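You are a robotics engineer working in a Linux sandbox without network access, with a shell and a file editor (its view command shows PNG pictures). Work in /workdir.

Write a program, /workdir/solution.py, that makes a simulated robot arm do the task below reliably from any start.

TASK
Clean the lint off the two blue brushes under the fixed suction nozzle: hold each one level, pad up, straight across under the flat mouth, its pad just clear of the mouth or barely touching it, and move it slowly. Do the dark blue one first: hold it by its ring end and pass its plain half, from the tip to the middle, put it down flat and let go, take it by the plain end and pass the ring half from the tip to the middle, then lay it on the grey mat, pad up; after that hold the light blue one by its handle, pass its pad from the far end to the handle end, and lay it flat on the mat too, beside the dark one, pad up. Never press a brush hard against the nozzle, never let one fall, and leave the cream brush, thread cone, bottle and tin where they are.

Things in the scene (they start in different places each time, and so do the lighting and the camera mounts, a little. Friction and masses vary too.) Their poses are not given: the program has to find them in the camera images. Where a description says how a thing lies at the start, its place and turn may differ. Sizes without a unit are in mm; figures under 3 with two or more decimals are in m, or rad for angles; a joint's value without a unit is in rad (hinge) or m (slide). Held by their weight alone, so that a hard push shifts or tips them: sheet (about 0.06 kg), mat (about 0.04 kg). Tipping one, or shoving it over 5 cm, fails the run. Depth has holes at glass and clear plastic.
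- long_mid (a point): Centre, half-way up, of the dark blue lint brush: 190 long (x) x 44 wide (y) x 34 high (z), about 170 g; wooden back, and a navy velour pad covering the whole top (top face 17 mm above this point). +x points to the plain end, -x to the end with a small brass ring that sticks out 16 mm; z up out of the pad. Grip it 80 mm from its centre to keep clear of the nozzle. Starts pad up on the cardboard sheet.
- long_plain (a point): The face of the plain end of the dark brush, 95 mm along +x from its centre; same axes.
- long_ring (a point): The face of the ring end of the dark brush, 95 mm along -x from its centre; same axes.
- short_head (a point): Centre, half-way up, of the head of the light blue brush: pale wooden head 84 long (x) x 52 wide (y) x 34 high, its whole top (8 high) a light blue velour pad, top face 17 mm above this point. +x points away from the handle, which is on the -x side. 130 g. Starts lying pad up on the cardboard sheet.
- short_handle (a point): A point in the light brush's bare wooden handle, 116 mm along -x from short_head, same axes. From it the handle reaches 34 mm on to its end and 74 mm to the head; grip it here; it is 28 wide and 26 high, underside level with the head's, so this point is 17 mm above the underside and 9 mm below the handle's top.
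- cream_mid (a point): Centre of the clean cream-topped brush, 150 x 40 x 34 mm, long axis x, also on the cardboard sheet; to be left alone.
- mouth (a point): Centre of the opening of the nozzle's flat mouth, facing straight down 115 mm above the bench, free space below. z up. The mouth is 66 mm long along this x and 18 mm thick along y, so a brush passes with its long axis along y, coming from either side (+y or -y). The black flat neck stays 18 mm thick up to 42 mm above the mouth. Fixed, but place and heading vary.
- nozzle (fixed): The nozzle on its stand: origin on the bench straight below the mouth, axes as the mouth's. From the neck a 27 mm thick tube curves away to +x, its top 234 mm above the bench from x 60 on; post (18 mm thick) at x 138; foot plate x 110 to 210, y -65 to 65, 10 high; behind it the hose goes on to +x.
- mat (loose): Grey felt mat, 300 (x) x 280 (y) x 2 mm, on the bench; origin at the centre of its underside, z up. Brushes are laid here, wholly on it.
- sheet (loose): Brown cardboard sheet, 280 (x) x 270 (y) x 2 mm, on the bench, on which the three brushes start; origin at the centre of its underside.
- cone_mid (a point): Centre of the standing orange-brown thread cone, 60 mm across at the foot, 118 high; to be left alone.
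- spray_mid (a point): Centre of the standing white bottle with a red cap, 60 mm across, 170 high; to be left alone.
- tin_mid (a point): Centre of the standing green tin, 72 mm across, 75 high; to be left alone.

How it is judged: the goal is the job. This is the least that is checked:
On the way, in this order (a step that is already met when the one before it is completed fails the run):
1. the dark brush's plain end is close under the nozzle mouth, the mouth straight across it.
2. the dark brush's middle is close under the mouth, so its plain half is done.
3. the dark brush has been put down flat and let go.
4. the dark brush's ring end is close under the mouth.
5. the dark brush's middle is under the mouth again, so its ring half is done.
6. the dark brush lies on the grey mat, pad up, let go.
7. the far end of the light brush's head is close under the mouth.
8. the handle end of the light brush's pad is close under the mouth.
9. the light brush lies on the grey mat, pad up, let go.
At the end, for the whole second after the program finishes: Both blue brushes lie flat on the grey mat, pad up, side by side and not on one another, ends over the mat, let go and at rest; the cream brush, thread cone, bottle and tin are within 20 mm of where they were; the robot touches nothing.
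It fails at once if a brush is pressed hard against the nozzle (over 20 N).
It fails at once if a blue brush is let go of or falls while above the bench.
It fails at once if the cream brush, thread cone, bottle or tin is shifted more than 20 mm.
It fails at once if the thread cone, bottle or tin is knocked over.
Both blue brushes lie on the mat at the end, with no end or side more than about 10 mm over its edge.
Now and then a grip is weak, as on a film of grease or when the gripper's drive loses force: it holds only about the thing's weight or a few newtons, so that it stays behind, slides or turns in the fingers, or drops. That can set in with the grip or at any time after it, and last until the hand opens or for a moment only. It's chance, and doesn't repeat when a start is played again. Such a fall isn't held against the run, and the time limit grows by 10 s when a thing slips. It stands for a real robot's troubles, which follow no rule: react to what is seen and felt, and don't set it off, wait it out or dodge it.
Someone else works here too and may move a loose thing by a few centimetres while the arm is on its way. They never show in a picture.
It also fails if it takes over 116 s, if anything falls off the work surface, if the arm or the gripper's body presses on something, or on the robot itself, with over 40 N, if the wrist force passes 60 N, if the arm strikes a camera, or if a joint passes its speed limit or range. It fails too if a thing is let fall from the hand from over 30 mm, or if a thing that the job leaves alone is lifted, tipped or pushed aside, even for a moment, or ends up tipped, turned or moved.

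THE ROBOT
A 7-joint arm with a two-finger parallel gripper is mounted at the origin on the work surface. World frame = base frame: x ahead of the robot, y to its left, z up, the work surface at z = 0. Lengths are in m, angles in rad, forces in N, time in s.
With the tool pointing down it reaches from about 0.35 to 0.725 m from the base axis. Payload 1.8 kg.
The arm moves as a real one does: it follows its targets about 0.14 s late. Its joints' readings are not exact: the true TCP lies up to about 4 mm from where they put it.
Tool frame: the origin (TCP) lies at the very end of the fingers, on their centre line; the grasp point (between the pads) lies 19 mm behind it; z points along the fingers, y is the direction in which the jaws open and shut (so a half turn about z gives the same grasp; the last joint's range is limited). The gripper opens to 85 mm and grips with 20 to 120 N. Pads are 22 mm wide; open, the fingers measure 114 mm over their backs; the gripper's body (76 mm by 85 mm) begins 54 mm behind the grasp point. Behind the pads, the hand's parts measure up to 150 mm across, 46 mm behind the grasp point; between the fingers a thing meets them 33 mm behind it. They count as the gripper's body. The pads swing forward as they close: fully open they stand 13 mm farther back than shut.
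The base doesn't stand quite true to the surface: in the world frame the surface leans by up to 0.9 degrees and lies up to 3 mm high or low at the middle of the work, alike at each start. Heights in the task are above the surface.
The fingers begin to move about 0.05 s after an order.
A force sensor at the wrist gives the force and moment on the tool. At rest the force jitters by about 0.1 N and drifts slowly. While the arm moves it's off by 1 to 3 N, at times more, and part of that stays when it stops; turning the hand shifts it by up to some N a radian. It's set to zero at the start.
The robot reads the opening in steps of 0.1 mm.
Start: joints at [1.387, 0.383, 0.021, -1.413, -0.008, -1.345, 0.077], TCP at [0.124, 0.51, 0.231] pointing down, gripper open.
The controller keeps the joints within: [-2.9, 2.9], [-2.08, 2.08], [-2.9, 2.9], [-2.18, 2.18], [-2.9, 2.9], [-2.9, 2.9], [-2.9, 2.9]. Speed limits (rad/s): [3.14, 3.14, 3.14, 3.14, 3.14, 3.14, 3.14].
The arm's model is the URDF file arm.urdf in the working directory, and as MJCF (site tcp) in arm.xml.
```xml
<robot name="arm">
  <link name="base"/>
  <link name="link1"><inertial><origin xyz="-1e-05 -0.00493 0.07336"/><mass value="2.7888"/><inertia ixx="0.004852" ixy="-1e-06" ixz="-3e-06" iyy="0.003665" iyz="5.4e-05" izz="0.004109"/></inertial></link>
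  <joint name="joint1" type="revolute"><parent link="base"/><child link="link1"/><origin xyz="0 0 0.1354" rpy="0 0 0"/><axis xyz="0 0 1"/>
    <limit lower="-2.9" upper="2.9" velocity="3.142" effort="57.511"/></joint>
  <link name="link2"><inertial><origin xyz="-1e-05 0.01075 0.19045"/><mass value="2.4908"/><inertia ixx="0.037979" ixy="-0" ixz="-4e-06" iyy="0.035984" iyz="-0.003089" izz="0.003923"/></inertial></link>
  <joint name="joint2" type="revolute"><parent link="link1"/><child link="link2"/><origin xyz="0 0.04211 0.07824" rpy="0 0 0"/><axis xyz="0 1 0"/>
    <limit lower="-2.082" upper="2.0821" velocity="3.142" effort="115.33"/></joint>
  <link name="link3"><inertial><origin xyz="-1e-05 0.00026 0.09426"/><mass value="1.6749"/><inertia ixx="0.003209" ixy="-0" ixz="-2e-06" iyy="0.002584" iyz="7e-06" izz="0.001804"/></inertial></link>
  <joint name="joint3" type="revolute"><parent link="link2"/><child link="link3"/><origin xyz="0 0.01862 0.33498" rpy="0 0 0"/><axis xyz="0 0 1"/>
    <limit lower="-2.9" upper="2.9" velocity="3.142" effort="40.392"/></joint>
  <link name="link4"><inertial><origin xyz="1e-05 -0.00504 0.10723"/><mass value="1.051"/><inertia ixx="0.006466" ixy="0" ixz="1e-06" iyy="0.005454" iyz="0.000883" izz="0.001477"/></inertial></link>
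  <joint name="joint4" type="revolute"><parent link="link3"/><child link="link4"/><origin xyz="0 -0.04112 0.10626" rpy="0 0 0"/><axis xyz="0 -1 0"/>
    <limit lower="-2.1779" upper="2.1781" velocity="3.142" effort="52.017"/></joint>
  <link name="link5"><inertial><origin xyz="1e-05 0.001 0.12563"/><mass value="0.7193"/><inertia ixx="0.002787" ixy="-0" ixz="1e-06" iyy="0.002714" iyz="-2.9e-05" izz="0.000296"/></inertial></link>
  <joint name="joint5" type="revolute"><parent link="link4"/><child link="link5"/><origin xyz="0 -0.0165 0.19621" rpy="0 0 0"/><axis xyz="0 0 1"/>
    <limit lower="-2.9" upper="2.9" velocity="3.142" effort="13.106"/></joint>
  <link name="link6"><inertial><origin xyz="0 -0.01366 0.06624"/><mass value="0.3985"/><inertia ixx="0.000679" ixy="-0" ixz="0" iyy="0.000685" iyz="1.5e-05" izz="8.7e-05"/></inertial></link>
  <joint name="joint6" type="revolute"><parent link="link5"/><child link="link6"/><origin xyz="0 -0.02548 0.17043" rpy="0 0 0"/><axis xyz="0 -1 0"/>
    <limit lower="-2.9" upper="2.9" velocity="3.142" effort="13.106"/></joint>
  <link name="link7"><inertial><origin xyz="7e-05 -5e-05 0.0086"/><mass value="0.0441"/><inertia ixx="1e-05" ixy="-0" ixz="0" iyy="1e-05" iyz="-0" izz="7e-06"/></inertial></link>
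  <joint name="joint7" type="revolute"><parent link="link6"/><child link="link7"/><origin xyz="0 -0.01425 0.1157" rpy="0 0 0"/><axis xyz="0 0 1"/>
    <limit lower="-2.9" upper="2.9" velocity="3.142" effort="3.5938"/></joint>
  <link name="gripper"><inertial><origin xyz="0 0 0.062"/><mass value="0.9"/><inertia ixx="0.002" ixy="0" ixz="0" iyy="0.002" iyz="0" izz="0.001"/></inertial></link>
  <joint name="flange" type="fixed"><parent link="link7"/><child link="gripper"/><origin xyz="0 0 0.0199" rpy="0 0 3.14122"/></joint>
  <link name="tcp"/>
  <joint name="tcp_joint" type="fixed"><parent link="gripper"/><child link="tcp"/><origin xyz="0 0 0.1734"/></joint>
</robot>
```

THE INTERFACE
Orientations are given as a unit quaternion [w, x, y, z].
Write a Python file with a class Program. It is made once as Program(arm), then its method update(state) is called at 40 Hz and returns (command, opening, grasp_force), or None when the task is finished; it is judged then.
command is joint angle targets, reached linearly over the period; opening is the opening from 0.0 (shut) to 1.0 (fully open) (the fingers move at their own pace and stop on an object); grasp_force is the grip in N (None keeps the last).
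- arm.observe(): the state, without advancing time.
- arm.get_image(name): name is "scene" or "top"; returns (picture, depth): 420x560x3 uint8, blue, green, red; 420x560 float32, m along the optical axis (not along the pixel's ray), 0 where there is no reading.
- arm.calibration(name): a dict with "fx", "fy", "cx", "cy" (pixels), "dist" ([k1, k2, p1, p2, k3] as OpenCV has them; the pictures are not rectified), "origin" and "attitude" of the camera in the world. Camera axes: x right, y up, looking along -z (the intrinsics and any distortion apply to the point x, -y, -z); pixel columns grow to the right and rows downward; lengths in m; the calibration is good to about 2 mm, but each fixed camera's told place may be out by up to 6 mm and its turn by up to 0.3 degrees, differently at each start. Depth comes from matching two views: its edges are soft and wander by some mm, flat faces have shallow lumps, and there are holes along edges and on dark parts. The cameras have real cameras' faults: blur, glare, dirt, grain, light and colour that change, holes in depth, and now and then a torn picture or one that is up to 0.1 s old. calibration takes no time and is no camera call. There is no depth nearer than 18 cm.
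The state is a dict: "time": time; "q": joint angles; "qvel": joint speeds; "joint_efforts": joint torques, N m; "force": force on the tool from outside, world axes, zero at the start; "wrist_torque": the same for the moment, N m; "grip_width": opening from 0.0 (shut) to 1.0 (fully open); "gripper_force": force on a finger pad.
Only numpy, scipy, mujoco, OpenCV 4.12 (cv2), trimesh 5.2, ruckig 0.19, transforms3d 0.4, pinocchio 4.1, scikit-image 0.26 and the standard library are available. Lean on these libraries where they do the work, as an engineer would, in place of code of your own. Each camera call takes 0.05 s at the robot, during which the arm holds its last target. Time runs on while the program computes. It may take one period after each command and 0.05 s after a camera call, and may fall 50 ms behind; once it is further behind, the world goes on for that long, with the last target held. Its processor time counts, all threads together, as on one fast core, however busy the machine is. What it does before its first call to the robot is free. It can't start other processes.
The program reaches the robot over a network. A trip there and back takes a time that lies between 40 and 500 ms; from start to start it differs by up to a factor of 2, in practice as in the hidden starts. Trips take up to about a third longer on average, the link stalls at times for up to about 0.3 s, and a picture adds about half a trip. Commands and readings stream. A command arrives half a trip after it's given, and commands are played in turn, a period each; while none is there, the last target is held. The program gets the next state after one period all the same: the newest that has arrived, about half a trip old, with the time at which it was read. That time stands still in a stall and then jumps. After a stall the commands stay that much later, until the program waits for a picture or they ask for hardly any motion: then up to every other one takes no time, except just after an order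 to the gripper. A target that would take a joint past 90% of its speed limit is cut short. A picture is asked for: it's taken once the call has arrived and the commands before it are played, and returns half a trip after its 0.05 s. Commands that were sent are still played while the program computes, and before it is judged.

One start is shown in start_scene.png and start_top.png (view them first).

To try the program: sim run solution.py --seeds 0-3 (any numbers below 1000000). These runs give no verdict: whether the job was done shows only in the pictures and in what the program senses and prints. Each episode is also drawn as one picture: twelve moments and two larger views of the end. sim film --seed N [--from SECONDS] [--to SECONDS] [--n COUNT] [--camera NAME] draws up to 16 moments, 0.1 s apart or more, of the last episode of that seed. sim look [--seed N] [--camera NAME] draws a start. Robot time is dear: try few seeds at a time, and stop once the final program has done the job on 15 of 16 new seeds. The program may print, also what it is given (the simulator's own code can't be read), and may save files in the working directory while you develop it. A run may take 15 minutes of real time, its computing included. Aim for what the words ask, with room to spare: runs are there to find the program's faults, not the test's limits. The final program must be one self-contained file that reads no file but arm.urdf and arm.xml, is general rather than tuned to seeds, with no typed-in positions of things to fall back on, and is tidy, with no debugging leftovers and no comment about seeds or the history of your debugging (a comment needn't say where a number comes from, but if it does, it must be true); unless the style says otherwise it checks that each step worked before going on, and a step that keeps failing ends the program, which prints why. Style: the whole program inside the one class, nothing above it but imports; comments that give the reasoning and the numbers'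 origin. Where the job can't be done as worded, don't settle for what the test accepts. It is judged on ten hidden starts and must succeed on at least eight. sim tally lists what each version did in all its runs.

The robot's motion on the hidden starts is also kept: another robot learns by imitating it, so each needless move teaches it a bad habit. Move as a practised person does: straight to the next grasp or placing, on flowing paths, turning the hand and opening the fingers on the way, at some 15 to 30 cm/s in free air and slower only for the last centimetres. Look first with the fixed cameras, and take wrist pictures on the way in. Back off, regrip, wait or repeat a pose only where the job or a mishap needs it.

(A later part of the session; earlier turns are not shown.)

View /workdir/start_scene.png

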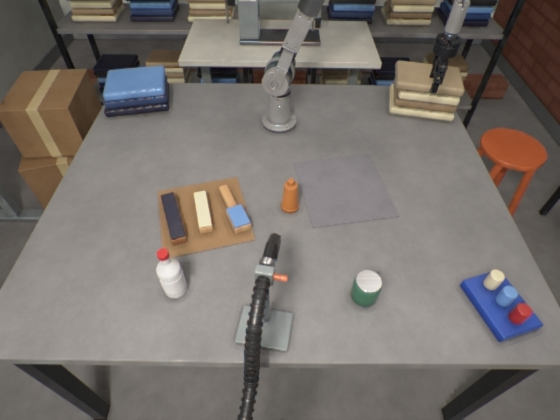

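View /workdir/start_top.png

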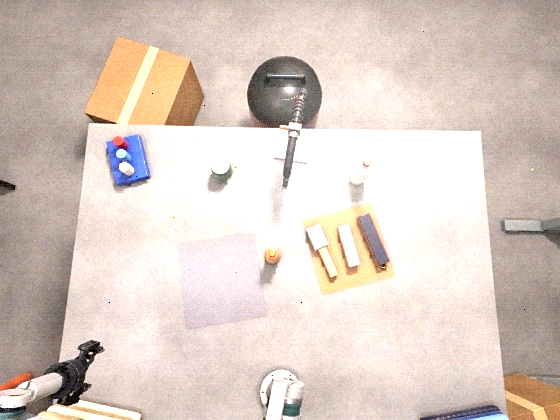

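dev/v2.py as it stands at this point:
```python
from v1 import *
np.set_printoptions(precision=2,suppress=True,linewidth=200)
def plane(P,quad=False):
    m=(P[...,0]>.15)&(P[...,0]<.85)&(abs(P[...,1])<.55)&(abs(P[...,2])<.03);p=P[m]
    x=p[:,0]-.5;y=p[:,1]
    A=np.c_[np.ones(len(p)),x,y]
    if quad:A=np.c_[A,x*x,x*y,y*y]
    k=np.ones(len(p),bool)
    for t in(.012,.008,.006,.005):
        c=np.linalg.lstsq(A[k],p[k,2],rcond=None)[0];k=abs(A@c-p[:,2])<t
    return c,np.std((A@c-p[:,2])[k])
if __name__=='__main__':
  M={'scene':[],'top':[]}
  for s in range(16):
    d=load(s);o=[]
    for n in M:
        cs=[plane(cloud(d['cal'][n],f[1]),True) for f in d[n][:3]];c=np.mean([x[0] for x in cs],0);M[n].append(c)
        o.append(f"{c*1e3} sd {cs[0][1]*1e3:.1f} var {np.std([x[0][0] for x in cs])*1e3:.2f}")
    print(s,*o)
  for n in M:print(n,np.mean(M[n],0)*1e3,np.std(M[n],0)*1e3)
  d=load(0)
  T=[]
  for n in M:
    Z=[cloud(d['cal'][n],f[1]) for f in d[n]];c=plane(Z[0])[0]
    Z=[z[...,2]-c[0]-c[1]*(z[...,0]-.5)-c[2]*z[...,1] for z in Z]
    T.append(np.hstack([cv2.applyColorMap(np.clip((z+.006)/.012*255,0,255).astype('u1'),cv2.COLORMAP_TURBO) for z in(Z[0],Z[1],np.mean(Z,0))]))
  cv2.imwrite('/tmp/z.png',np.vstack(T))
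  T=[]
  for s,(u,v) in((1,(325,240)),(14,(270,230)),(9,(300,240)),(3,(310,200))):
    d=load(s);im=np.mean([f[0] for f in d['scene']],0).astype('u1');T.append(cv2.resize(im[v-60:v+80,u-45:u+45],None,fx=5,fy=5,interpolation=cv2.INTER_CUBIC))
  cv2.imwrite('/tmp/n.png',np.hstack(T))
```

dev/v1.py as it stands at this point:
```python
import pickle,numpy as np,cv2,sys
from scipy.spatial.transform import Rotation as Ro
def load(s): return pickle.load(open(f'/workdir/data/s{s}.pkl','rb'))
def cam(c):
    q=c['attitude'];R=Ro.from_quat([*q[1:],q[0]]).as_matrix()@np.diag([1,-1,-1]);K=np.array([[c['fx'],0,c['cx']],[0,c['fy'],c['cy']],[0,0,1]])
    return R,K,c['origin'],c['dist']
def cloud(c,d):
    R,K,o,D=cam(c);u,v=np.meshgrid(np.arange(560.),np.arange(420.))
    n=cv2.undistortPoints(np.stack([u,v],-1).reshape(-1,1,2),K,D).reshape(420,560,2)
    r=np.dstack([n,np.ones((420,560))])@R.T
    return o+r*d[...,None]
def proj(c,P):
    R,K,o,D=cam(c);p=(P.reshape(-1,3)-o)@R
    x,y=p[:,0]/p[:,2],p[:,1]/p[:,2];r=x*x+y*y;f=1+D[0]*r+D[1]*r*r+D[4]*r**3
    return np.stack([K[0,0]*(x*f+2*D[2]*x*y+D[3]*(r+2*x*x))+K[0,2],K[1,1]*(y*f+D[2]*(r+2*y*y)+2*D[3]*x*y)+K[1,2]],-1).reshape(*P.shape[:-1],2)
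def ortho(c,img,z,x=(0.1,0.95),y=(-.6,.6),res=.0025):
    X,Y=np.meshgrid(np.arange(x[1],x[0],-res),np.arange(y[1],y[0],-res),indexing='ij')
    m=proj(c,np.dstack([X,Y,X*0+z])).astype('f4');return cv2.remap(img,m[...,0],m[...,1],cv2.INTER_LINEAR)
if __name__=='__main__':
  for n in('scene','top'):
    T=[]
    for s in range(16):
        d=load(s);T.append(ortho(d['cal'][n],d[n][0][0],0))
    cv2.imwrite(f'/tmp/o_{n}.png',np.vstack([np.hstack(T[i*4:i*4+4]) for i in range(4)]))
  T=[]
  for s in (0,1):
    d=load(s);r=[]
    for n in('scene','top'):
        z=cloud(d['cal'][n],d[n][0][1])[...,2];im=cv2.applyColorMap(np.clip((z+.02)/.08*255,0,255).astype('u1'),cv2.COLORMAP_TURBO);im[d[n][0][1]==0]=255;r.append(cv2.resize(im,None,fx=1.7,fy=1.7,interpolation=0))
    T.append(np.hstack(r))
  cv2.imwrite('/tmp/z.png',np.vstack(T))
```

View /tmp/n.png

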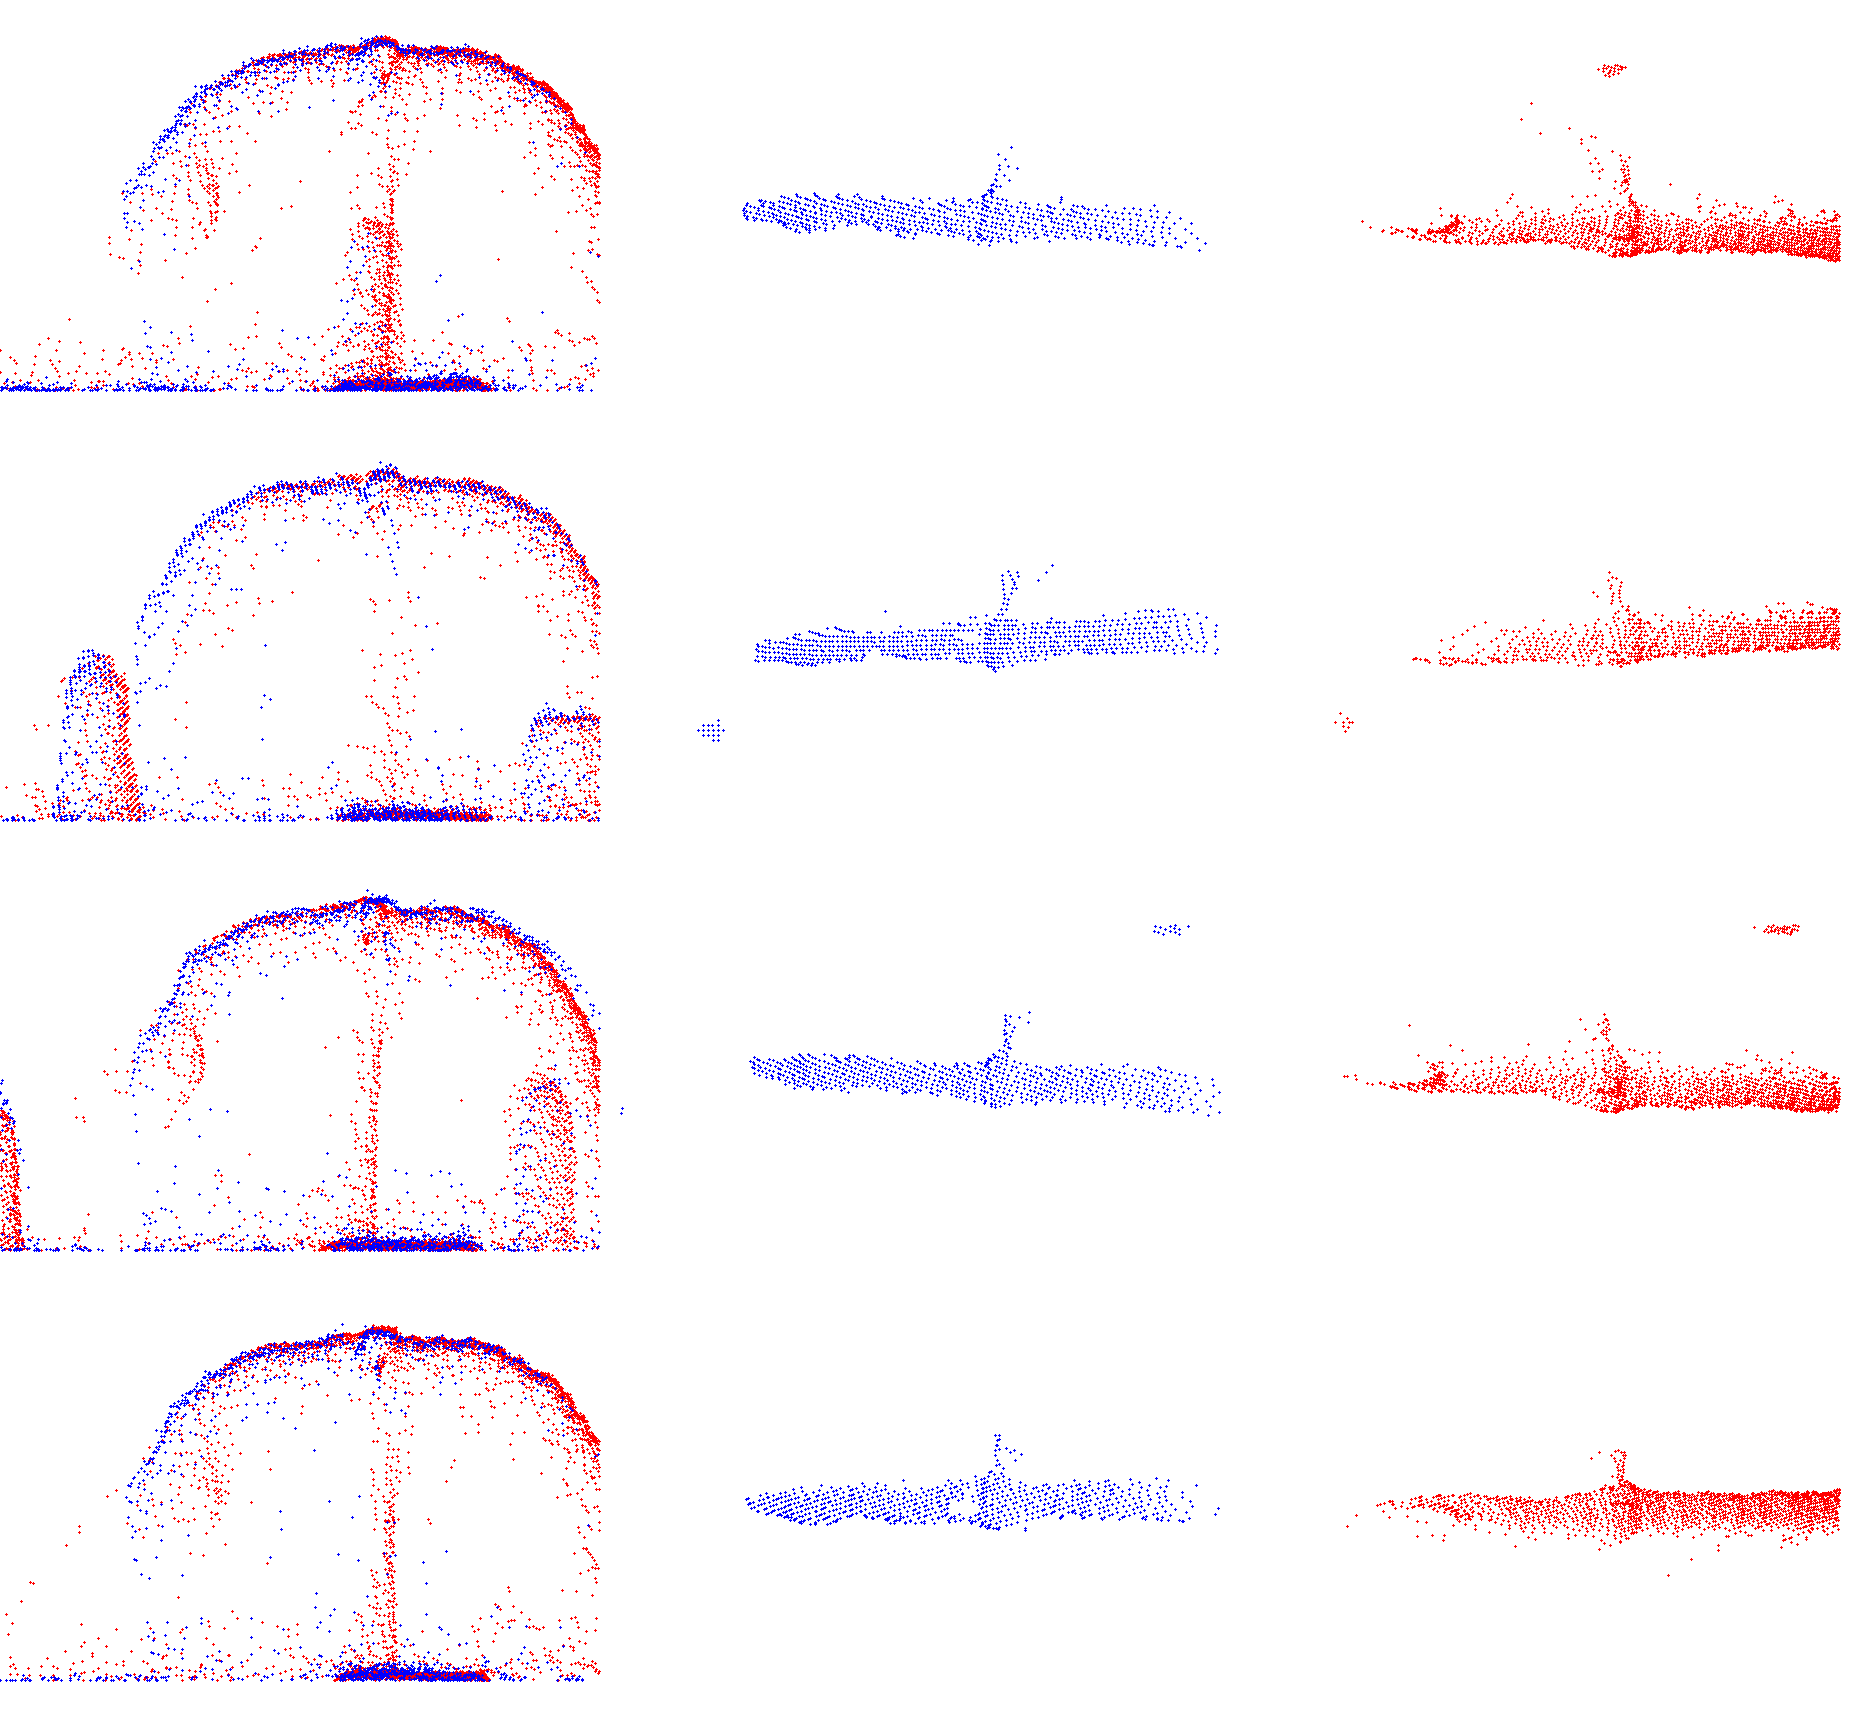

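```bash
cd /workdir/dev; cat > head.py <<'E'
from types import SimpleNamespace

import cv2
import mujoco
import numpy as np
from scipy import ndimage, optimize
from scipy.interpolate import BSpline
from scipy.spatial.transform import Rotation


class Program:
    """Passes the two blue brushes under the suction nozzle and lays them on the mat.

    Everything is worked out in the bench frame (z = 0 on the bench), in m, rad, N and s.
    A hand pose is [x, y, z, yaw, pitch] of the TCP, the pitch being about the jaws' axis;
    poses of things are 4x4 matrices. The job is one generator that yields a command per tick.
    """

    class Failure(Exception):
        """The job cannot go on; the text says why."""

    class Mishap(Exception):
        """A step went wrong in a way that starting it again may cure."""

    TICK = 0.025

    # The base's lean is part of the installation and the same at every start. These are the
    # mean of the bench planes that the two cameras measure: slopes along x and y, and the
    # height under the base. One start's own planes scatter by 4 mm, too much to grasp by.
    BENCH_SLOPE = (0.0158, -0.0015)
    BENCH_HEIGHT = -0.0075

    # Sizes from the task. A brush is a list of boxes (x from, x to, width, height), pad first,
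    # in a frame at the middle of the pad's underside.
    SHAPES = {
        "dark": [(-0.095, 0.095, 0.044, 0.034)],
        "light": [(-0.042, 0.042, 0.052, 0.034), (-0.150, -0.042, 0.028, 0.026)],
        "cream": [(-0.075, 0.075, 0.040, 0.034)],
    }
    BRUSH_HEIGHT = 0.034
    MOUTH_HEIGHT = 0.115
    MAT_SIZE = (0.300, 0.280)
    LAYER = 0.002  # thickness of both the mat and the sheet

E
cat > vision.py <<'E'
    # ------------------------------------------------------------------ geometry

    @staticmethod
    def frame(x, y, z, yaw=0.0, pitch=0.0):
        c, s, cp, sp = np.cos(yaw), np.sin(yaw), np.cos(pitch), np.sin(pitch)
        return np.array([[c * cp, -s, c * sp, x], [s * cp, c, s * sp, y],
                         [-sp, 0.0, cp, z], [0.0, 0.0, 0.0, 1.0]])

    @staticmethod
    def apply(frame, points):
        return np.asarray(points) @ frame[:3, :3].T + frame[:3, 3]

    @staticmethod
    def heading(frame):
        """Yaw of a frame, read from its y axis, which stays level however it is pitched."""
        return np.arctan2(-frame[0, 1], frame[1, 1])

    @staticmethod
    def wrap(angle):
        return (angle + np.pi) % (2 * np.pi) - np.pi

    @staticmethod
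    def grid(xs, ys, z):
        x, y = np.meshgrid(xs, ys, indexing="ij")
        return np.dstack([x, y, np.full_like(x, z)])

    # ------------------------------------------------------------------ cameras

    def make_camera(self, name):
        cal = self.arm.calibration(name)
        matrix = np.array([[cal["fx"], 0, cal["cx"]], [0, cal["fy"], cal["cy"]], [0, 0, 1.0]])
        pixels = np.dstack(np.meshgrid(np.arange(560.0), np.arange(420.0)))
        rays = cv2.undistortPoints(pixels.reshape(-1, 1, 2), matrix, np.asarray(cal["dist"]))
        pose = np.eye(4)
        pose[:3, :3] = Rotation.from_quat(np.roll(cal["attitude"], -1)).as_matrix() * [1, -1, -1]
        pose[:3, 3] = cal["origin"]
        return SimpleNamespace(
            name=name, matrix=matrix, dist=np.asarray(cal["dist"]),
            rays=np.dstack([rays.reshape(420, 560, 2), np.ones((420, 560))]),
            pose=np.linalg.inv(self.bench) @ pose)

    def picture(self, name):
        """A view: the colours, and each pixel's height above the bench (NaN in holes)."""
        image, depth = self.arm.get_image(name)
        view = SimpleNamespace(camera=self.cameras[name], image=image,
                               depth=np.where(depth > 0, depth, np.nan))
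        self.measure_heights(view)
        return view

    @staticmethod
    def measure_heights(view):
        pose = view.camera.pose
        view.height = (pose[2, 3] + view.camera.rays @ pose[2, :3] * view.depth).astype(np.float32)

    def cloud(self, view, mask):
        return self.apply(view.camera.pose, view.camera.rays[mask] * view.depth[mask][:, None])

    @staticmethod
    def project(camera, points):
        """Pixels of bench-frame points (cv2.projectPoints is slow, as it adds a Jacobian)."""
        p = (points - camera.pose[:3, 3]) @ camera.pose[:3, :3]
        x, y = p[..., 0] / p[..., 2], p[..., 1] / p[..., 2]
        k1, k2, p1, p2, k3 = camera.dist
        r = x * x + y * y
        gain = 1 + r * (k1 + r * (k2 + r * k3))
        u = x * gain + 2 * p1 * x * y + p2 * (r + 2 * x * x)
        v = y * gain + 2 * p2 * x * y + p1 * (r + 2 * y * y)
        m = camera.matrix
        return np.stack([m[0, 0] * u + m[0, 2], m[1, 1] * v + m[1, 2]], -1).astype(np.float32)

    def sample(self, view, layer, points):
        """Values of an image-sized layer where a 2-D array of points appears in the view."""
        return cv2.remap(layer, self.project(view.camera, points), None, cv2.INTER_LINEAR)

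    def level_camera(self, view):
        """Removes the camera's errors of tilt and height: the bench must come out at z = 0."""
        mask = np.abs(view.height) < 0.03
        mask[::2] = mask[:, ::2] = False
        p = self.cloud(view, mask)
        p = p[(p[:, 0] > 0.0) & (np.hypot(p[:, 0], p[:, 1]) < 0.95)]
        terms = np.c_[p[:, :2], np.ones(len(p))]
        keep = np.ones(len(p), bool)
        for band in (0.012, 0.008, 0.006, 0.006):
            plane = np.linalg.lstsq(terms[keep], p[keep, 2], rcond=None)[0]
            keep = np.abs(terms @ plane - p[:, 2]) < band
        pose = view.camera.pose
        pose[:3, :3] = Rotation.from_rotvec([-plane[1], plane[0], 0]).as_matrix() @ pose[:3, :3]
        pose[2, 3] -= plane @ [pose[0, 3], pose[1, 3], 1]
        self.measure_heights(view)

    # ------------------------------------------------------------------ finding the brushes

    @staticmethod
    def evidence(view, top):
        """+1 where a pixel shows something about `top` high, -1 bench, 0 hidden or a hole.

        Depth edges are soft, so the true outline is where the height has fallen by half.
        """
        seen = view.height < top + 0.02
        value = np.clip((view.height - top / 2) / (0.35 * top), -1, 1)
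        return np.where(seen, value, 0).astype(np.float32)

    def outside(self, name, x, y):
        """How far points lie outside a brush's footprint (negative inside)."""
        return np.min([np.maximum(np.maximum(a - x, x - b), np.abs(y) - width / 2)
                       for a, b, width, _ in self.SHAPES[name]], axis=0)

    def fit_outline(self, views, name, pose):
        """Slides and turns a brush's pose until its outline agrees best with the views.

        Returns the pose, the agreement (1 is perfect) and the share of the outline seen.
        A column of the brush is empty if the camera sees past its top or past its foot; so
        judged, the near face does not pull the fit towards a slanting camera.
        """
        p = self.grid(np.arange(-0.1605, 0.11, 0.003), np.arange(-0.0375, 0.04, 0.003), 0.0)
        p = p.reshape(-1, 3)
        margin = self.outside(name, p[:, 0], p[:, 1])
        p, margin = p[np.abs(margin) < 0.007], margin[np.abs(margin) < 0.007]
        weight = -np.clip(margin / 0.003, -1, 1)
        top = pose[2, 3] + self.BRUSH_HEIGHT
        columns = np.stack([p, p])
        columns[0, :, 2] = np.where(p[:, 0] < self.SHAPES[name][0][0] - 0.007,
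                                    self.SHAPES[name][-1][3], self.BRUSH_HEIGHT)
        columns[1, :, 2] = max(0.0, top / 2 - pose[2, 3])
        layers = [self.evidence(view, top) for view in views]

        def moved(step):
            shift = self.frame(*pose[:3, 3]) @ self.frame(step[0], step[1], 0, step[2] / 0.08)
            return shift @ self.frame(*-pose[:3, 3]) @ pose

        def votes(step):
            points = self.apply(moved(step), columns)
            return np.array([weight * self.sample(view, layer, points).min(0)
                             for view, layer in zip(views, layers)])

        step = optimize.minimize(
            lambda s: -votes(s).mean(), np.zeros(3), method="Nelder-Mead",
            options=dict(initial_simplex=np.vstack([np.zeros(3), 0.004 * np.eye(3)]),
                         xatol=2e-4, fatol=1e-3, maxfev=90)).x
        v = votes(step)
        return moved(step), v.sum() / (np.abs(v).sum() + 1e-9), np.mean(np.abs(v).max(0) > 0.1)

    def find_brush(self, views, name, near=None, reach=0.06, turn=0.5):
        """The pose of a lying brush, or None; sought everywhere, or about the pose `near`.

        The three are told apart by shape, since glare can turn even the navy pad white.
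        """
        cell, half = 0.004, 41
        if near is None:
            xs, ys = np.arange(0.05, 0.95, cell), np.arange(-0.70, 0.70, cell)
            yaws = np.arange(-np.pi, np.pi, 0.09) / (1 if name == "light" else 2)
            yaws = yaws[::1 if name == "light" else 2]
        else:
            span = np.arange(-reach - half * cell, reach + (half + 1) * cell, cell)
            xs, ys = near[0, 3] + span, near[1, 3] + span
            yaws = self.heading(near) + np.arange(-turn, turn + 0.01, 0.1)
        top = self.LAYER + self.BRUSH_HEIGHT
        solid = np.zeros((len(xs), len(ys)), np.float32)
        for view in views:
            layer = self.evidence(view, top)
            solid += np.minimum(self.sample(view, layer, self.grid(xs, ys, top)),
                                self.sample(view, layer, self.grid(xs, ys, top / 2)))
        solid = np.clip(solid, -1, 1)
        for other, pose in self.lying.items():
            if other != name and near is None:
                local = self.apply(np.linalg.inv(pose), self.grid(xs, ys, 0.0))
                solid[self.outside(other, local[..., 0], local[..., 1]) < 0.003] = -1
        x, y = np.mgrid[-half:half + 1, -half:half + 1] * cell
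        best = (-np.inf,)
        for yaw in yaws:
            c, s = np.cos(yaw), np.sin(yaw)
            margin = self.outside(name, c * x + s * y, c * y - s * x)
            template = (margin < 0) * 1.0 - ((margin > 0.002) & (margin < 0.014))
            score = cv2.matchTemplate(solid, template.astype(np.float32), cv2.TM_CCORR)
            i, j = np.unravel_index(score.argmax(), score.shape)
            best = max(best, (score[i, j], xs[i + half], ys[j + half], yaw))
        pose, agreement, seen = self.fit_outline(
            views, name, self.frame(best[1], best[2], self.LAYER, best[3]))
        self.fit = (agreement, seen)
        return pose if agreement > 0.75 and seen > 0.35 else None

    # ------------------------------------------------------------------ finding the rest

    def find_nozzle(self, scene, top):
        """Tube and hose arch in one upright plane; the neck's tip marks the mouth in it."""
        lines = []
        for view in (scene, top):
            p = self.cloud(view, (view.height > 0.185) & (view.height < 0.26))
            p = p[(p[:, 0] > 0.3) & (p[:, 0] < 1.0) & (np.abs(p[:, 1]) < 0.45)]
            if len(p) < 100:
                return None
            line = cv2.fitLine(p[:, :2].astype(np.float32), cv2.DIST_HUBER, 0.01, 1e-4, 1e-4).ravel()
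            for _ in range(2):  # without the clamp's knob, which sticks out on one side
                close = np.abs((p[:, :2] - line[2:]) @ [-line[1], line[0]]) < 0.02
                line = cv2.fitLine(p[close, :2].astype(np.float32), cv2.DIST_L2, 0, 1e-4, 1e-4).ravel()
            lines.append([*line[2:], np.arctan(line[1] / line[0])])
        self.lines = lines
        x, y, yaw = np.mean(lines, axis=0)
        axis = self.frame(x, y, 0, yaw)
        # Seen from above, the neck's outline ends 33 mm before the mouth's centre, at its
        # lower edge or at its upper one, whichever the camera's slant puts outermost.
        along = np.arange(-0.30, 0.0, 0.001)
        tall = np.nan_to_num(np.clip(top.height / 0.13, 0, 1), nan=0.5).astype(np.float32)
        solid = np.min([self.sample(top, tall, self.apply(axis, self.grid(
            along, np.linspace(-0.004, 0.004, 5), z))).mean(1)
            for z in (self.MOUTH_HEIGHT, self.MOUTH_HEIGHT + 0.042)], axis=0)
        free = np.flatnonzero(solid < 0.4)
        if not len(free):
            return None
        return axis @ self.frame(along[free[-1]] + 0.033, 0, 0)

    def nozzle_blocks(self):
        """The nozzle as blocks: sizes from the task; clamp, knob and hose as the depth shows."""
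        parts = [(-0.033, 0.033, -0.009, 0.009, 0.115, 0.160),  # neck
                 (-0.016, 0.060, -0.014, 0.014, 0.157, 0.234),  # bend
                 (0.060, 0.260, -0.022, 0.022, 0.190, 0.248),  # tube and clamp
                 (0.128, 0.148, 0.0, 0.062, 0.205, 0.235),  # knob
                 (0.129, 0.147, -0.009, 0.009, 0.0, 0.200),  # post
                 (0.110, 0.210, -0.065, 0.065, 0.0, 0.010),  # foot
                 (0.240, 0.420, -0.025, 0.025, 0.0, 0.230)]  # hose
        return [self.block(self.nozzle, *part) for part in parts]

    def block(self, frame, x0, x1, y0, y1, z0, z1, rounding=0.0):
        """An upright obstacle: a rectangle in a frame, grown by a radius, from z0 to z1."""
        x, y, _ = self.apply(frame, [(x0 + x1) / 2, (y0 + y1) / 2, 0])
        yaw = self.heading(frame)
        return [x, y, np.cos(yaw), np.sin(yaw), (x1 - x0) / 2, (y1 - y0) / 2, rounding, z0, z1]

    @staticmethod
    def distance(points, blocks):
        """Signed distance from each point to each block (the last axis)."""
        x, y, c, s, half_x, half_y, rounding, z0, z1 = np.asarray(blocks, np.float32).T
        p = points.astype(np.float32)
        dx, dy, z = p[..., 0:1] - x, p[..., 1:2] - y, p[..., 2:3]
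        u, v = np.abs(c * dx + s * dy) - half_x, np.abs(c * dy - s * dx) - half_y
        side = (np.sqrt(np.maximum(u, 0) ** 2 + np.maximum(v, 0) ** 2)
                + np.minimum(np.maximum(u, v), 0) - rounding)
        up = np.maximum(z0 - z, z - z1)
        return (np.sqrt(np.maximum(side, 0) ** 2 + np.maximum(up, 0) ** 2)
                + np.minimum(np.maximum(side, up), 0))

    def find_standing(self, views):
        """Blocks for the tin, cone and bottle, and whatever else stands within reach."""
        p = np.vstack([self.cloud(v, (v.height > 0.055) & (v.height < 0.19)) for v in views])
        p = p[(p[:, 0] > 0.24) & (np.hypot(p[:, 0], p[:, 1]) < 0.95)]
        p = p[self.distance(p, self.nozzle_blocks()).min(1) > 0.015]
        # Stray points along depth edges are sparse; real surfaces are dense.
        tree = KDTree(p)
        p = p[tree.query_ball_point(p, 0.012, return_length=True) >= 10]
        blocks = []
        while len(p):
            tree = KDTree(p[:, :2])
            count = tree.query_ball_point(p[:, :2], 0.03, return_length=True)
            if count.max() < 60:
                break
            mine = np.linalg.norm(p[:, :2] - p[count.argmax(), :2], axis=1) < 0.06
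            height = np.percentile(p[mine, 2], 98)
            at = self.frame(*p[mine & (p[:, 2] > height - 0.015), :2].mean(0), 0)
            if height < 0.095:
                tiers = [(0.036, 0.078)]
            elif height < 0.14:  # the cone narrows from 60 mm to about 44 mm
                tiers = [(0.030, 0.050), (0.024, 0.118)]
            else:
                tiers = [(0.030, 0.170)]
            blocks += [self.block(at, 0, 0, 0, 0, 0, top, radius) for radius, top in tiers]
            p = p[~mine & (np.linalg.norm(p[:, :2] - at[:2, 3], axis=1) > 0.05)]
        return blocks

    def find_mat(self, views, near=None):
        """The mat's pose and a score, from its four edges together.

        It is too thin for depth and can be almost the bench's grey, so faint steps of colour
        are summed along each side, leaving out what is hidden, burnt out or cardboard.
        """
        cell = 0.004
        if near is None:
            centre, half, yaws = (0.5, 0.0), 160, np.arange(-0.25, 0.25, 0.01) * np.pi
        else:
            centre, half = near[:2, 3], 58
            yaws = self.heading(near) + np.arange(-0.21, 0.22, 0.03)
        span = np.arange(-half, half + 1) * cell
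        layers = []
        for view in views:
            lab = cv2.cvtColor(cv2.GaussianBlur(view.image.astype(np.float32) / 255, (0, 0), 0.7),
                               cv2.COLOR_BGR2Lab)
            tint = cv2.blur(lab[..., 1:], (3, 3))
            flat = np.abs(cv2.medianBlur(np.nan_to_num(view.height, nan=1.0), 5)) < 0.009
            tint -= np.median(tint[flat][::20], axis=0)
            good = flat & (np.linalg.norm(tint, axis=2) < 14) & (lab[..., 0] < 98)
            good = cv2.erode(good.astype(np.float32), np.ones((5, 5), np.uint8))
            # Shadows change brightness but hardly the tint, so the tint counts for more.
            layer = np.dstack([lab * np.float32([1, 2.5, 2.5]), good])
            fine = np.arange(-2 * half, 2 * half + 1) * cell / 2
            plan = self.sample(view, layer, self.grid(centre[0] + fine, centre[1] + fine, 0.001))
            layers.append(cv2.pyrDown(plan))
        best = (-np.inf,)
        for yaw in yaws:
            turn = cv2.getRotationMatrix2D((half, half), -np.degrees(yaw), 1)
            edges = np.zeros((2, len(span), len(span)), np.float32)
            for layer in layers:
                plan = cv2.warpAffine(layer, turn, layer.shape[:2])
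                for axis in (0, 1):
                    ahead, behind = np.roll(plan, -1, axis), np.roll(plan, 1, axis)
                    step = np.clip(ahead[..., :3] - behind[..., :3], -4, 4)
                    step *= (np.minimum(ahead[..., 3:], behind[..., 3:]) > 0.95)
                    step = cv2.blur(step, (1, 65) if axis else (65, 1))
                    edges[axis] += np.einsum("ijk,ijk->ij", step, step)
            edges **= 0.25  # four faint sides must outweigh two strong ones
            for quarter in (0, 1) if near is None else (0,):
                a, b = (round(size / cell) for size in np.roll(self.MAT_SIZE, quarter))
                score = (edges[0, :-a, b // 2:b // 2 - b] + edges[0, a:, b // 2:b // 2 - b]
                         + edges[1, a // 2:a // 2 - a, :-b] + edges[1, a // 2:a // 2 - a, b:])
                i, j = np.unravel_index(score.argmax(), score.shape)
                best = max(best, (score[i, j], span[i] + a * cell / 2, span[j] + b * cell / 2,
                                  yaw, quarter))
        score, x, y, yaw, quarter = best
        return self.frame(*centre, 0, yaw) @ self.frame(x, y, 0, quarter * np.pi / 2), score

E
sed -i 's/^from scipy.spatial.transform/from scipy.spatial import KDTree\nfrom scipy.spatial.transform/' head.py
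cat > t1.py <<'E'
import sys,time,pickle,numpy as np,cv2
cv2.setNumThreads(1)
exec(open('head.py').read()+open('vision.py').read())
np.set_printoptions(precision=1,suppress=True,linewidth=200)
class Arm:
    def __init__(s,d,k=0):s.d=d;s.k=k
    def calibration(s,n):return s.d['cal'][n]
    def get_image(s,n):return s.d[n][s.k]
def mk(s,k=0):
    p=Program();p.arm=Arm(pickle.load(open(f'../data/s{s}.pkl','rb')),k);p.lying={}
    p.bench=np.eye(4);p.bench[:3,:3]=Rotation.from_rotvec([p.BENCH_SLOPE[1],-p.BENCH_SLOPE[0],0]).as_matrix();p.bench[2,3]=p.BENCH_HEIGHT
    p.cameras={n:p.make_camera(n) for n in('scene','top')}
    V=[p.picture(n) for n in p.cameras]
    for v in V:p.level_camera(v)
    return p,V
def xyh(p,T):return np.array([T[0,3]*1e3,T[1,3]*1e3,np.degrees(p.heading(T))])
if __name__=='__main__':
  T=[];R=[]
  for s in range(16):
    p,V=mk(s);t=[time.time()];o=[];df=[]
    for n in('light','dark','cream'):
        b=p.find_brush(V,n);o.append(np.round(p.fit,2).tolist());p.lying[n]=b
        df.append(xyh(p,p.fit_outline(V[:1],n,b)[0])-xyh(p,p.fit_outline(V[1:],n,b)[0]))
    off=np.mean(df,0)[:2]/2e3;V[0].camera.pose[:2,3]-=off;V[1].camera.pose[:2,3]+=off
    t.append(time.time());p.nozzle=p.find_nozzle(*V);B=p.find_standing(V);t.append(time.time())
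    mat,sc=p.find_mat(V);t.append(time.time());m2,sc2=p.find_mat(V[:1],mat);t.append(time.time())
    print(s,o,*df,'\n   noz',xyh(p,p.nozzle),'dyaw %.1f'%np.degrees(p.lines[0][2]-p.lines[1][2]),len(B),'mat %.1f %.1f'%(sc,sc2),xyh(p,m2)-xyh(p,mat),np.diff(t)*1e3)
    G=p.grid(np.arange(.95,.1,-.0025),np.arange(.6,-.6,-.0025),0.);im=p.sample(V[0],V[0].image,G)//2+p.sample(V[1],V[1].image,G)//2
    px=lambda P:np.int32(np.c_[(.6-P[:,1])/.0025,(.95-P[:,0])/.0025]*16)
    def rect(F,a,b,w,col):cv2.polylines(im,[px(p.apply(F,[[a,-w/2,0],[b,-w/2,0],[b,w/2,0],[a,w/2,0]]))],True,col,1,16,4)
    for (n,b),col in zip(p.lying.items(),[(255,0,0),(0,0,0),(0,255,255)]):
        for a,bb,w,_ in p.SHAPES[n]:rect(b,a,bb,w,col)
    rect(mat,-.15,.15,.28,(0,255,0));rect(p.nozzle,-.033,.033,.018,(0,0,255));rect(p.nozzle,.11,.21,.13,(0,0,255))
    for b in B:cv2.circle(im,px(np.array([b[:2]]))[0],int(b[6]/.0025*16),(255,0,255),1,16,4)
    T.append(im)
    r=[]
    for v in V:
        g=p.sample(v,v.image,p.apply(p.nozzle,p.grid(np.arange(.23,.09,-.001),np.arange(.08,-.08,-.001),.01)));cv2.rectangle(g,(15,20),(145,120),(0,0,255));r.append(g)
    for v in V:
        g=p.sample(v,v.image,p.apply(p.nozzle,p.grid(np.arange(.168,.108,-.001),np.arange(.08,-.08,-.001),.2205)));cv2.line(g,(0,30),(160,30),(0,255,0));cv2.line(g,(80,0),(80,60),(0,255,0));r.append(g)
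    for v in V:
        r.append(p.sample(v,v.image,p.apply(p.lying['dark'],p.grid(np.arange(-.04,.04,.0016),np.arange(-.128,.1279,.0016),.017)[...,[1,0,2]])))
    R.append(np.vstack(r))
  cv2.imwrite('/tmp/o.png',np.vstack([np.hstack(T[i*4:i*4+4]) for i in range(4)]))
  cv2.imwrite('/tmp/n.png',cv2.resize(np.vstack([np.hstack(R[:8]),np.hstack(R[8:])]),None,fx=1.5,fy=1.5))
E
OMP_NUM_THREADS=1 python t1.py
```

View /tmp/o.png

View /tmp/n.png

```text
0 [[0.92, 0.91], [0.96, 0.9], [0.91, 0.93]] [-2.1 -3.6 -0.3] [ 0.1 -1.8  2.5] [ 0.6 -4.1 -3.3] 
   noz [494.8 -29.2  -4. ] dyaw -0.6 5 mat 11.4 8.6 [-2.  -0.3  0. ] [ 305.8   35.2 1118.6   36.7]
1 [[0.81, 0.94], [0.8, 0.98], [0.79, 0.97]] [ 5.3 -4.2  1.7] [ 4.7 -6.3  0.3] [ 2.4 -7.   0.4] 
   noz [631.2  97.2   7.6] dyaw 1.2 5 mat 7.5 7.5 [-2.   0.1  0. ] [256.4  28.4 881.4  33.5]
2 [[0.95, 0.88], [0.95, 0.88], [0.98, 0.85]] [-1.7  0.7  1.8] [-1.  -1.7  0.1] [-2.7  0.9 -1.1] 
   noz [538.7 -78.1  13.8] dyaw -0.4 5 mat 10.7 8.3 [-1.9  0.5  0. ] [227.   26.4 913.1  33.5]
3 [[0.93, 0.88], [0.97, 0.85], [0.93, 0.91]] [ 3.2 -0.5 -1.1] [ 3.1  0.3 -1. ] [-0.1  0.2  3.8] 
   noz [488.8  72.8   3.2] dyaw 1.0 5 mat 9.1 7.6 [-2.   0.4  0. ] [252.4  26.3 996.4  37.5]
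4 [[0.91, 0.91], [0.93, 0.91], [0.92, 0.89]] [4.3 1.5 2.8] [ 6.1 -2.4 -0.7] [ 7.  -1.3  2.1] 
   noz [569.1 -56.1  -0.6] dyaw -0.2 5 mat 9.3 6.4 [-2.   0.4  0. ] [ 262.4   38.4 1038.3   46.9]
5 [[0.88, 0.91], [0.9, 0.95], [0.92, 0.9]] [ 7.1 -1.3  0.2] [ 7.6 -3.9  0.2] [ 6.5 -1.2 -1. ] 
   noz [541.3   5.2  12.4] dyaw 1.8 5 mat 6.3 6.4 [-1.9  0.5  0. ] [277.5  31.9 965.   35. ]
6 [[0.92, 0.89], [0.86, 0.94], [0.91, 0.9]] [ 6.4 -2.3  0.7] [ 7.9 -6.4  1. ] [ 7.2 -5.2 -1.4] 
   noz [563.9 -16.8   1.4] dyaw -0.8 5 mat 10.8 9.6 [-2.   0.2  0. ] [270.9  28.7 899.2  41.9]
7 [[0.78, 0.94], [0.89, 0.95], [0.76, 0.96]] [ 9.8  4.4 -1.1] [ 9.   2.6 -0.8] [12.6  3.4 -2.4] 
   noz [557.6  -1.8   0.3] dyaw 1.1 5 mat 10.0 7.1 [ 2.7 -3.6  0. ] [ 312.6   37.1 1035.3   47.4]
8 [[0.91, 0.9], [0.94, 0.9], [0.88, 0.92]] [ 3.1  3.1 -1. ] [ 0.1  4.3 -0.9] [5.6 6.1 0.6] 
   noz [575.9  -7.7 -10.7] dyaw -0.4 5 mat 10.9 9.5 [-2.   0.1  0. ] [ 331.    39.6 1183.4   57.1]
9 [[0.92, 0.89], [0.94, 0.9], [0.94, 0.89]] [-4.9 -2.2 -0.5] [-7.2 -2.1 -1. ] [-4.9 -1.3  1.2] 
   noz [538.4  53.4  13.2] dyaw 1.1 5 mat 5.2 5.3 [1.9 0.5 1.7] [342.   38.3 885.4  32.5]
Traceback (most recent call last):
  File "/workdir/dev/t1.py", line 23, in <module>
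    df.append(xyh(p,p.fit_outline(V[:1],n,b)[0])-xyh(p,p.fit_outline(V[1:],n,b)[0]))
                    ~~~~~~~~~~~~~^^^^^^^^^^^
  File "<string>", line 165, in fit_outline
TypeError: 'NoneType' object is not subscriptable
```

```text
The path /tmp/o.png does not exist. Please provide a valid path.
```

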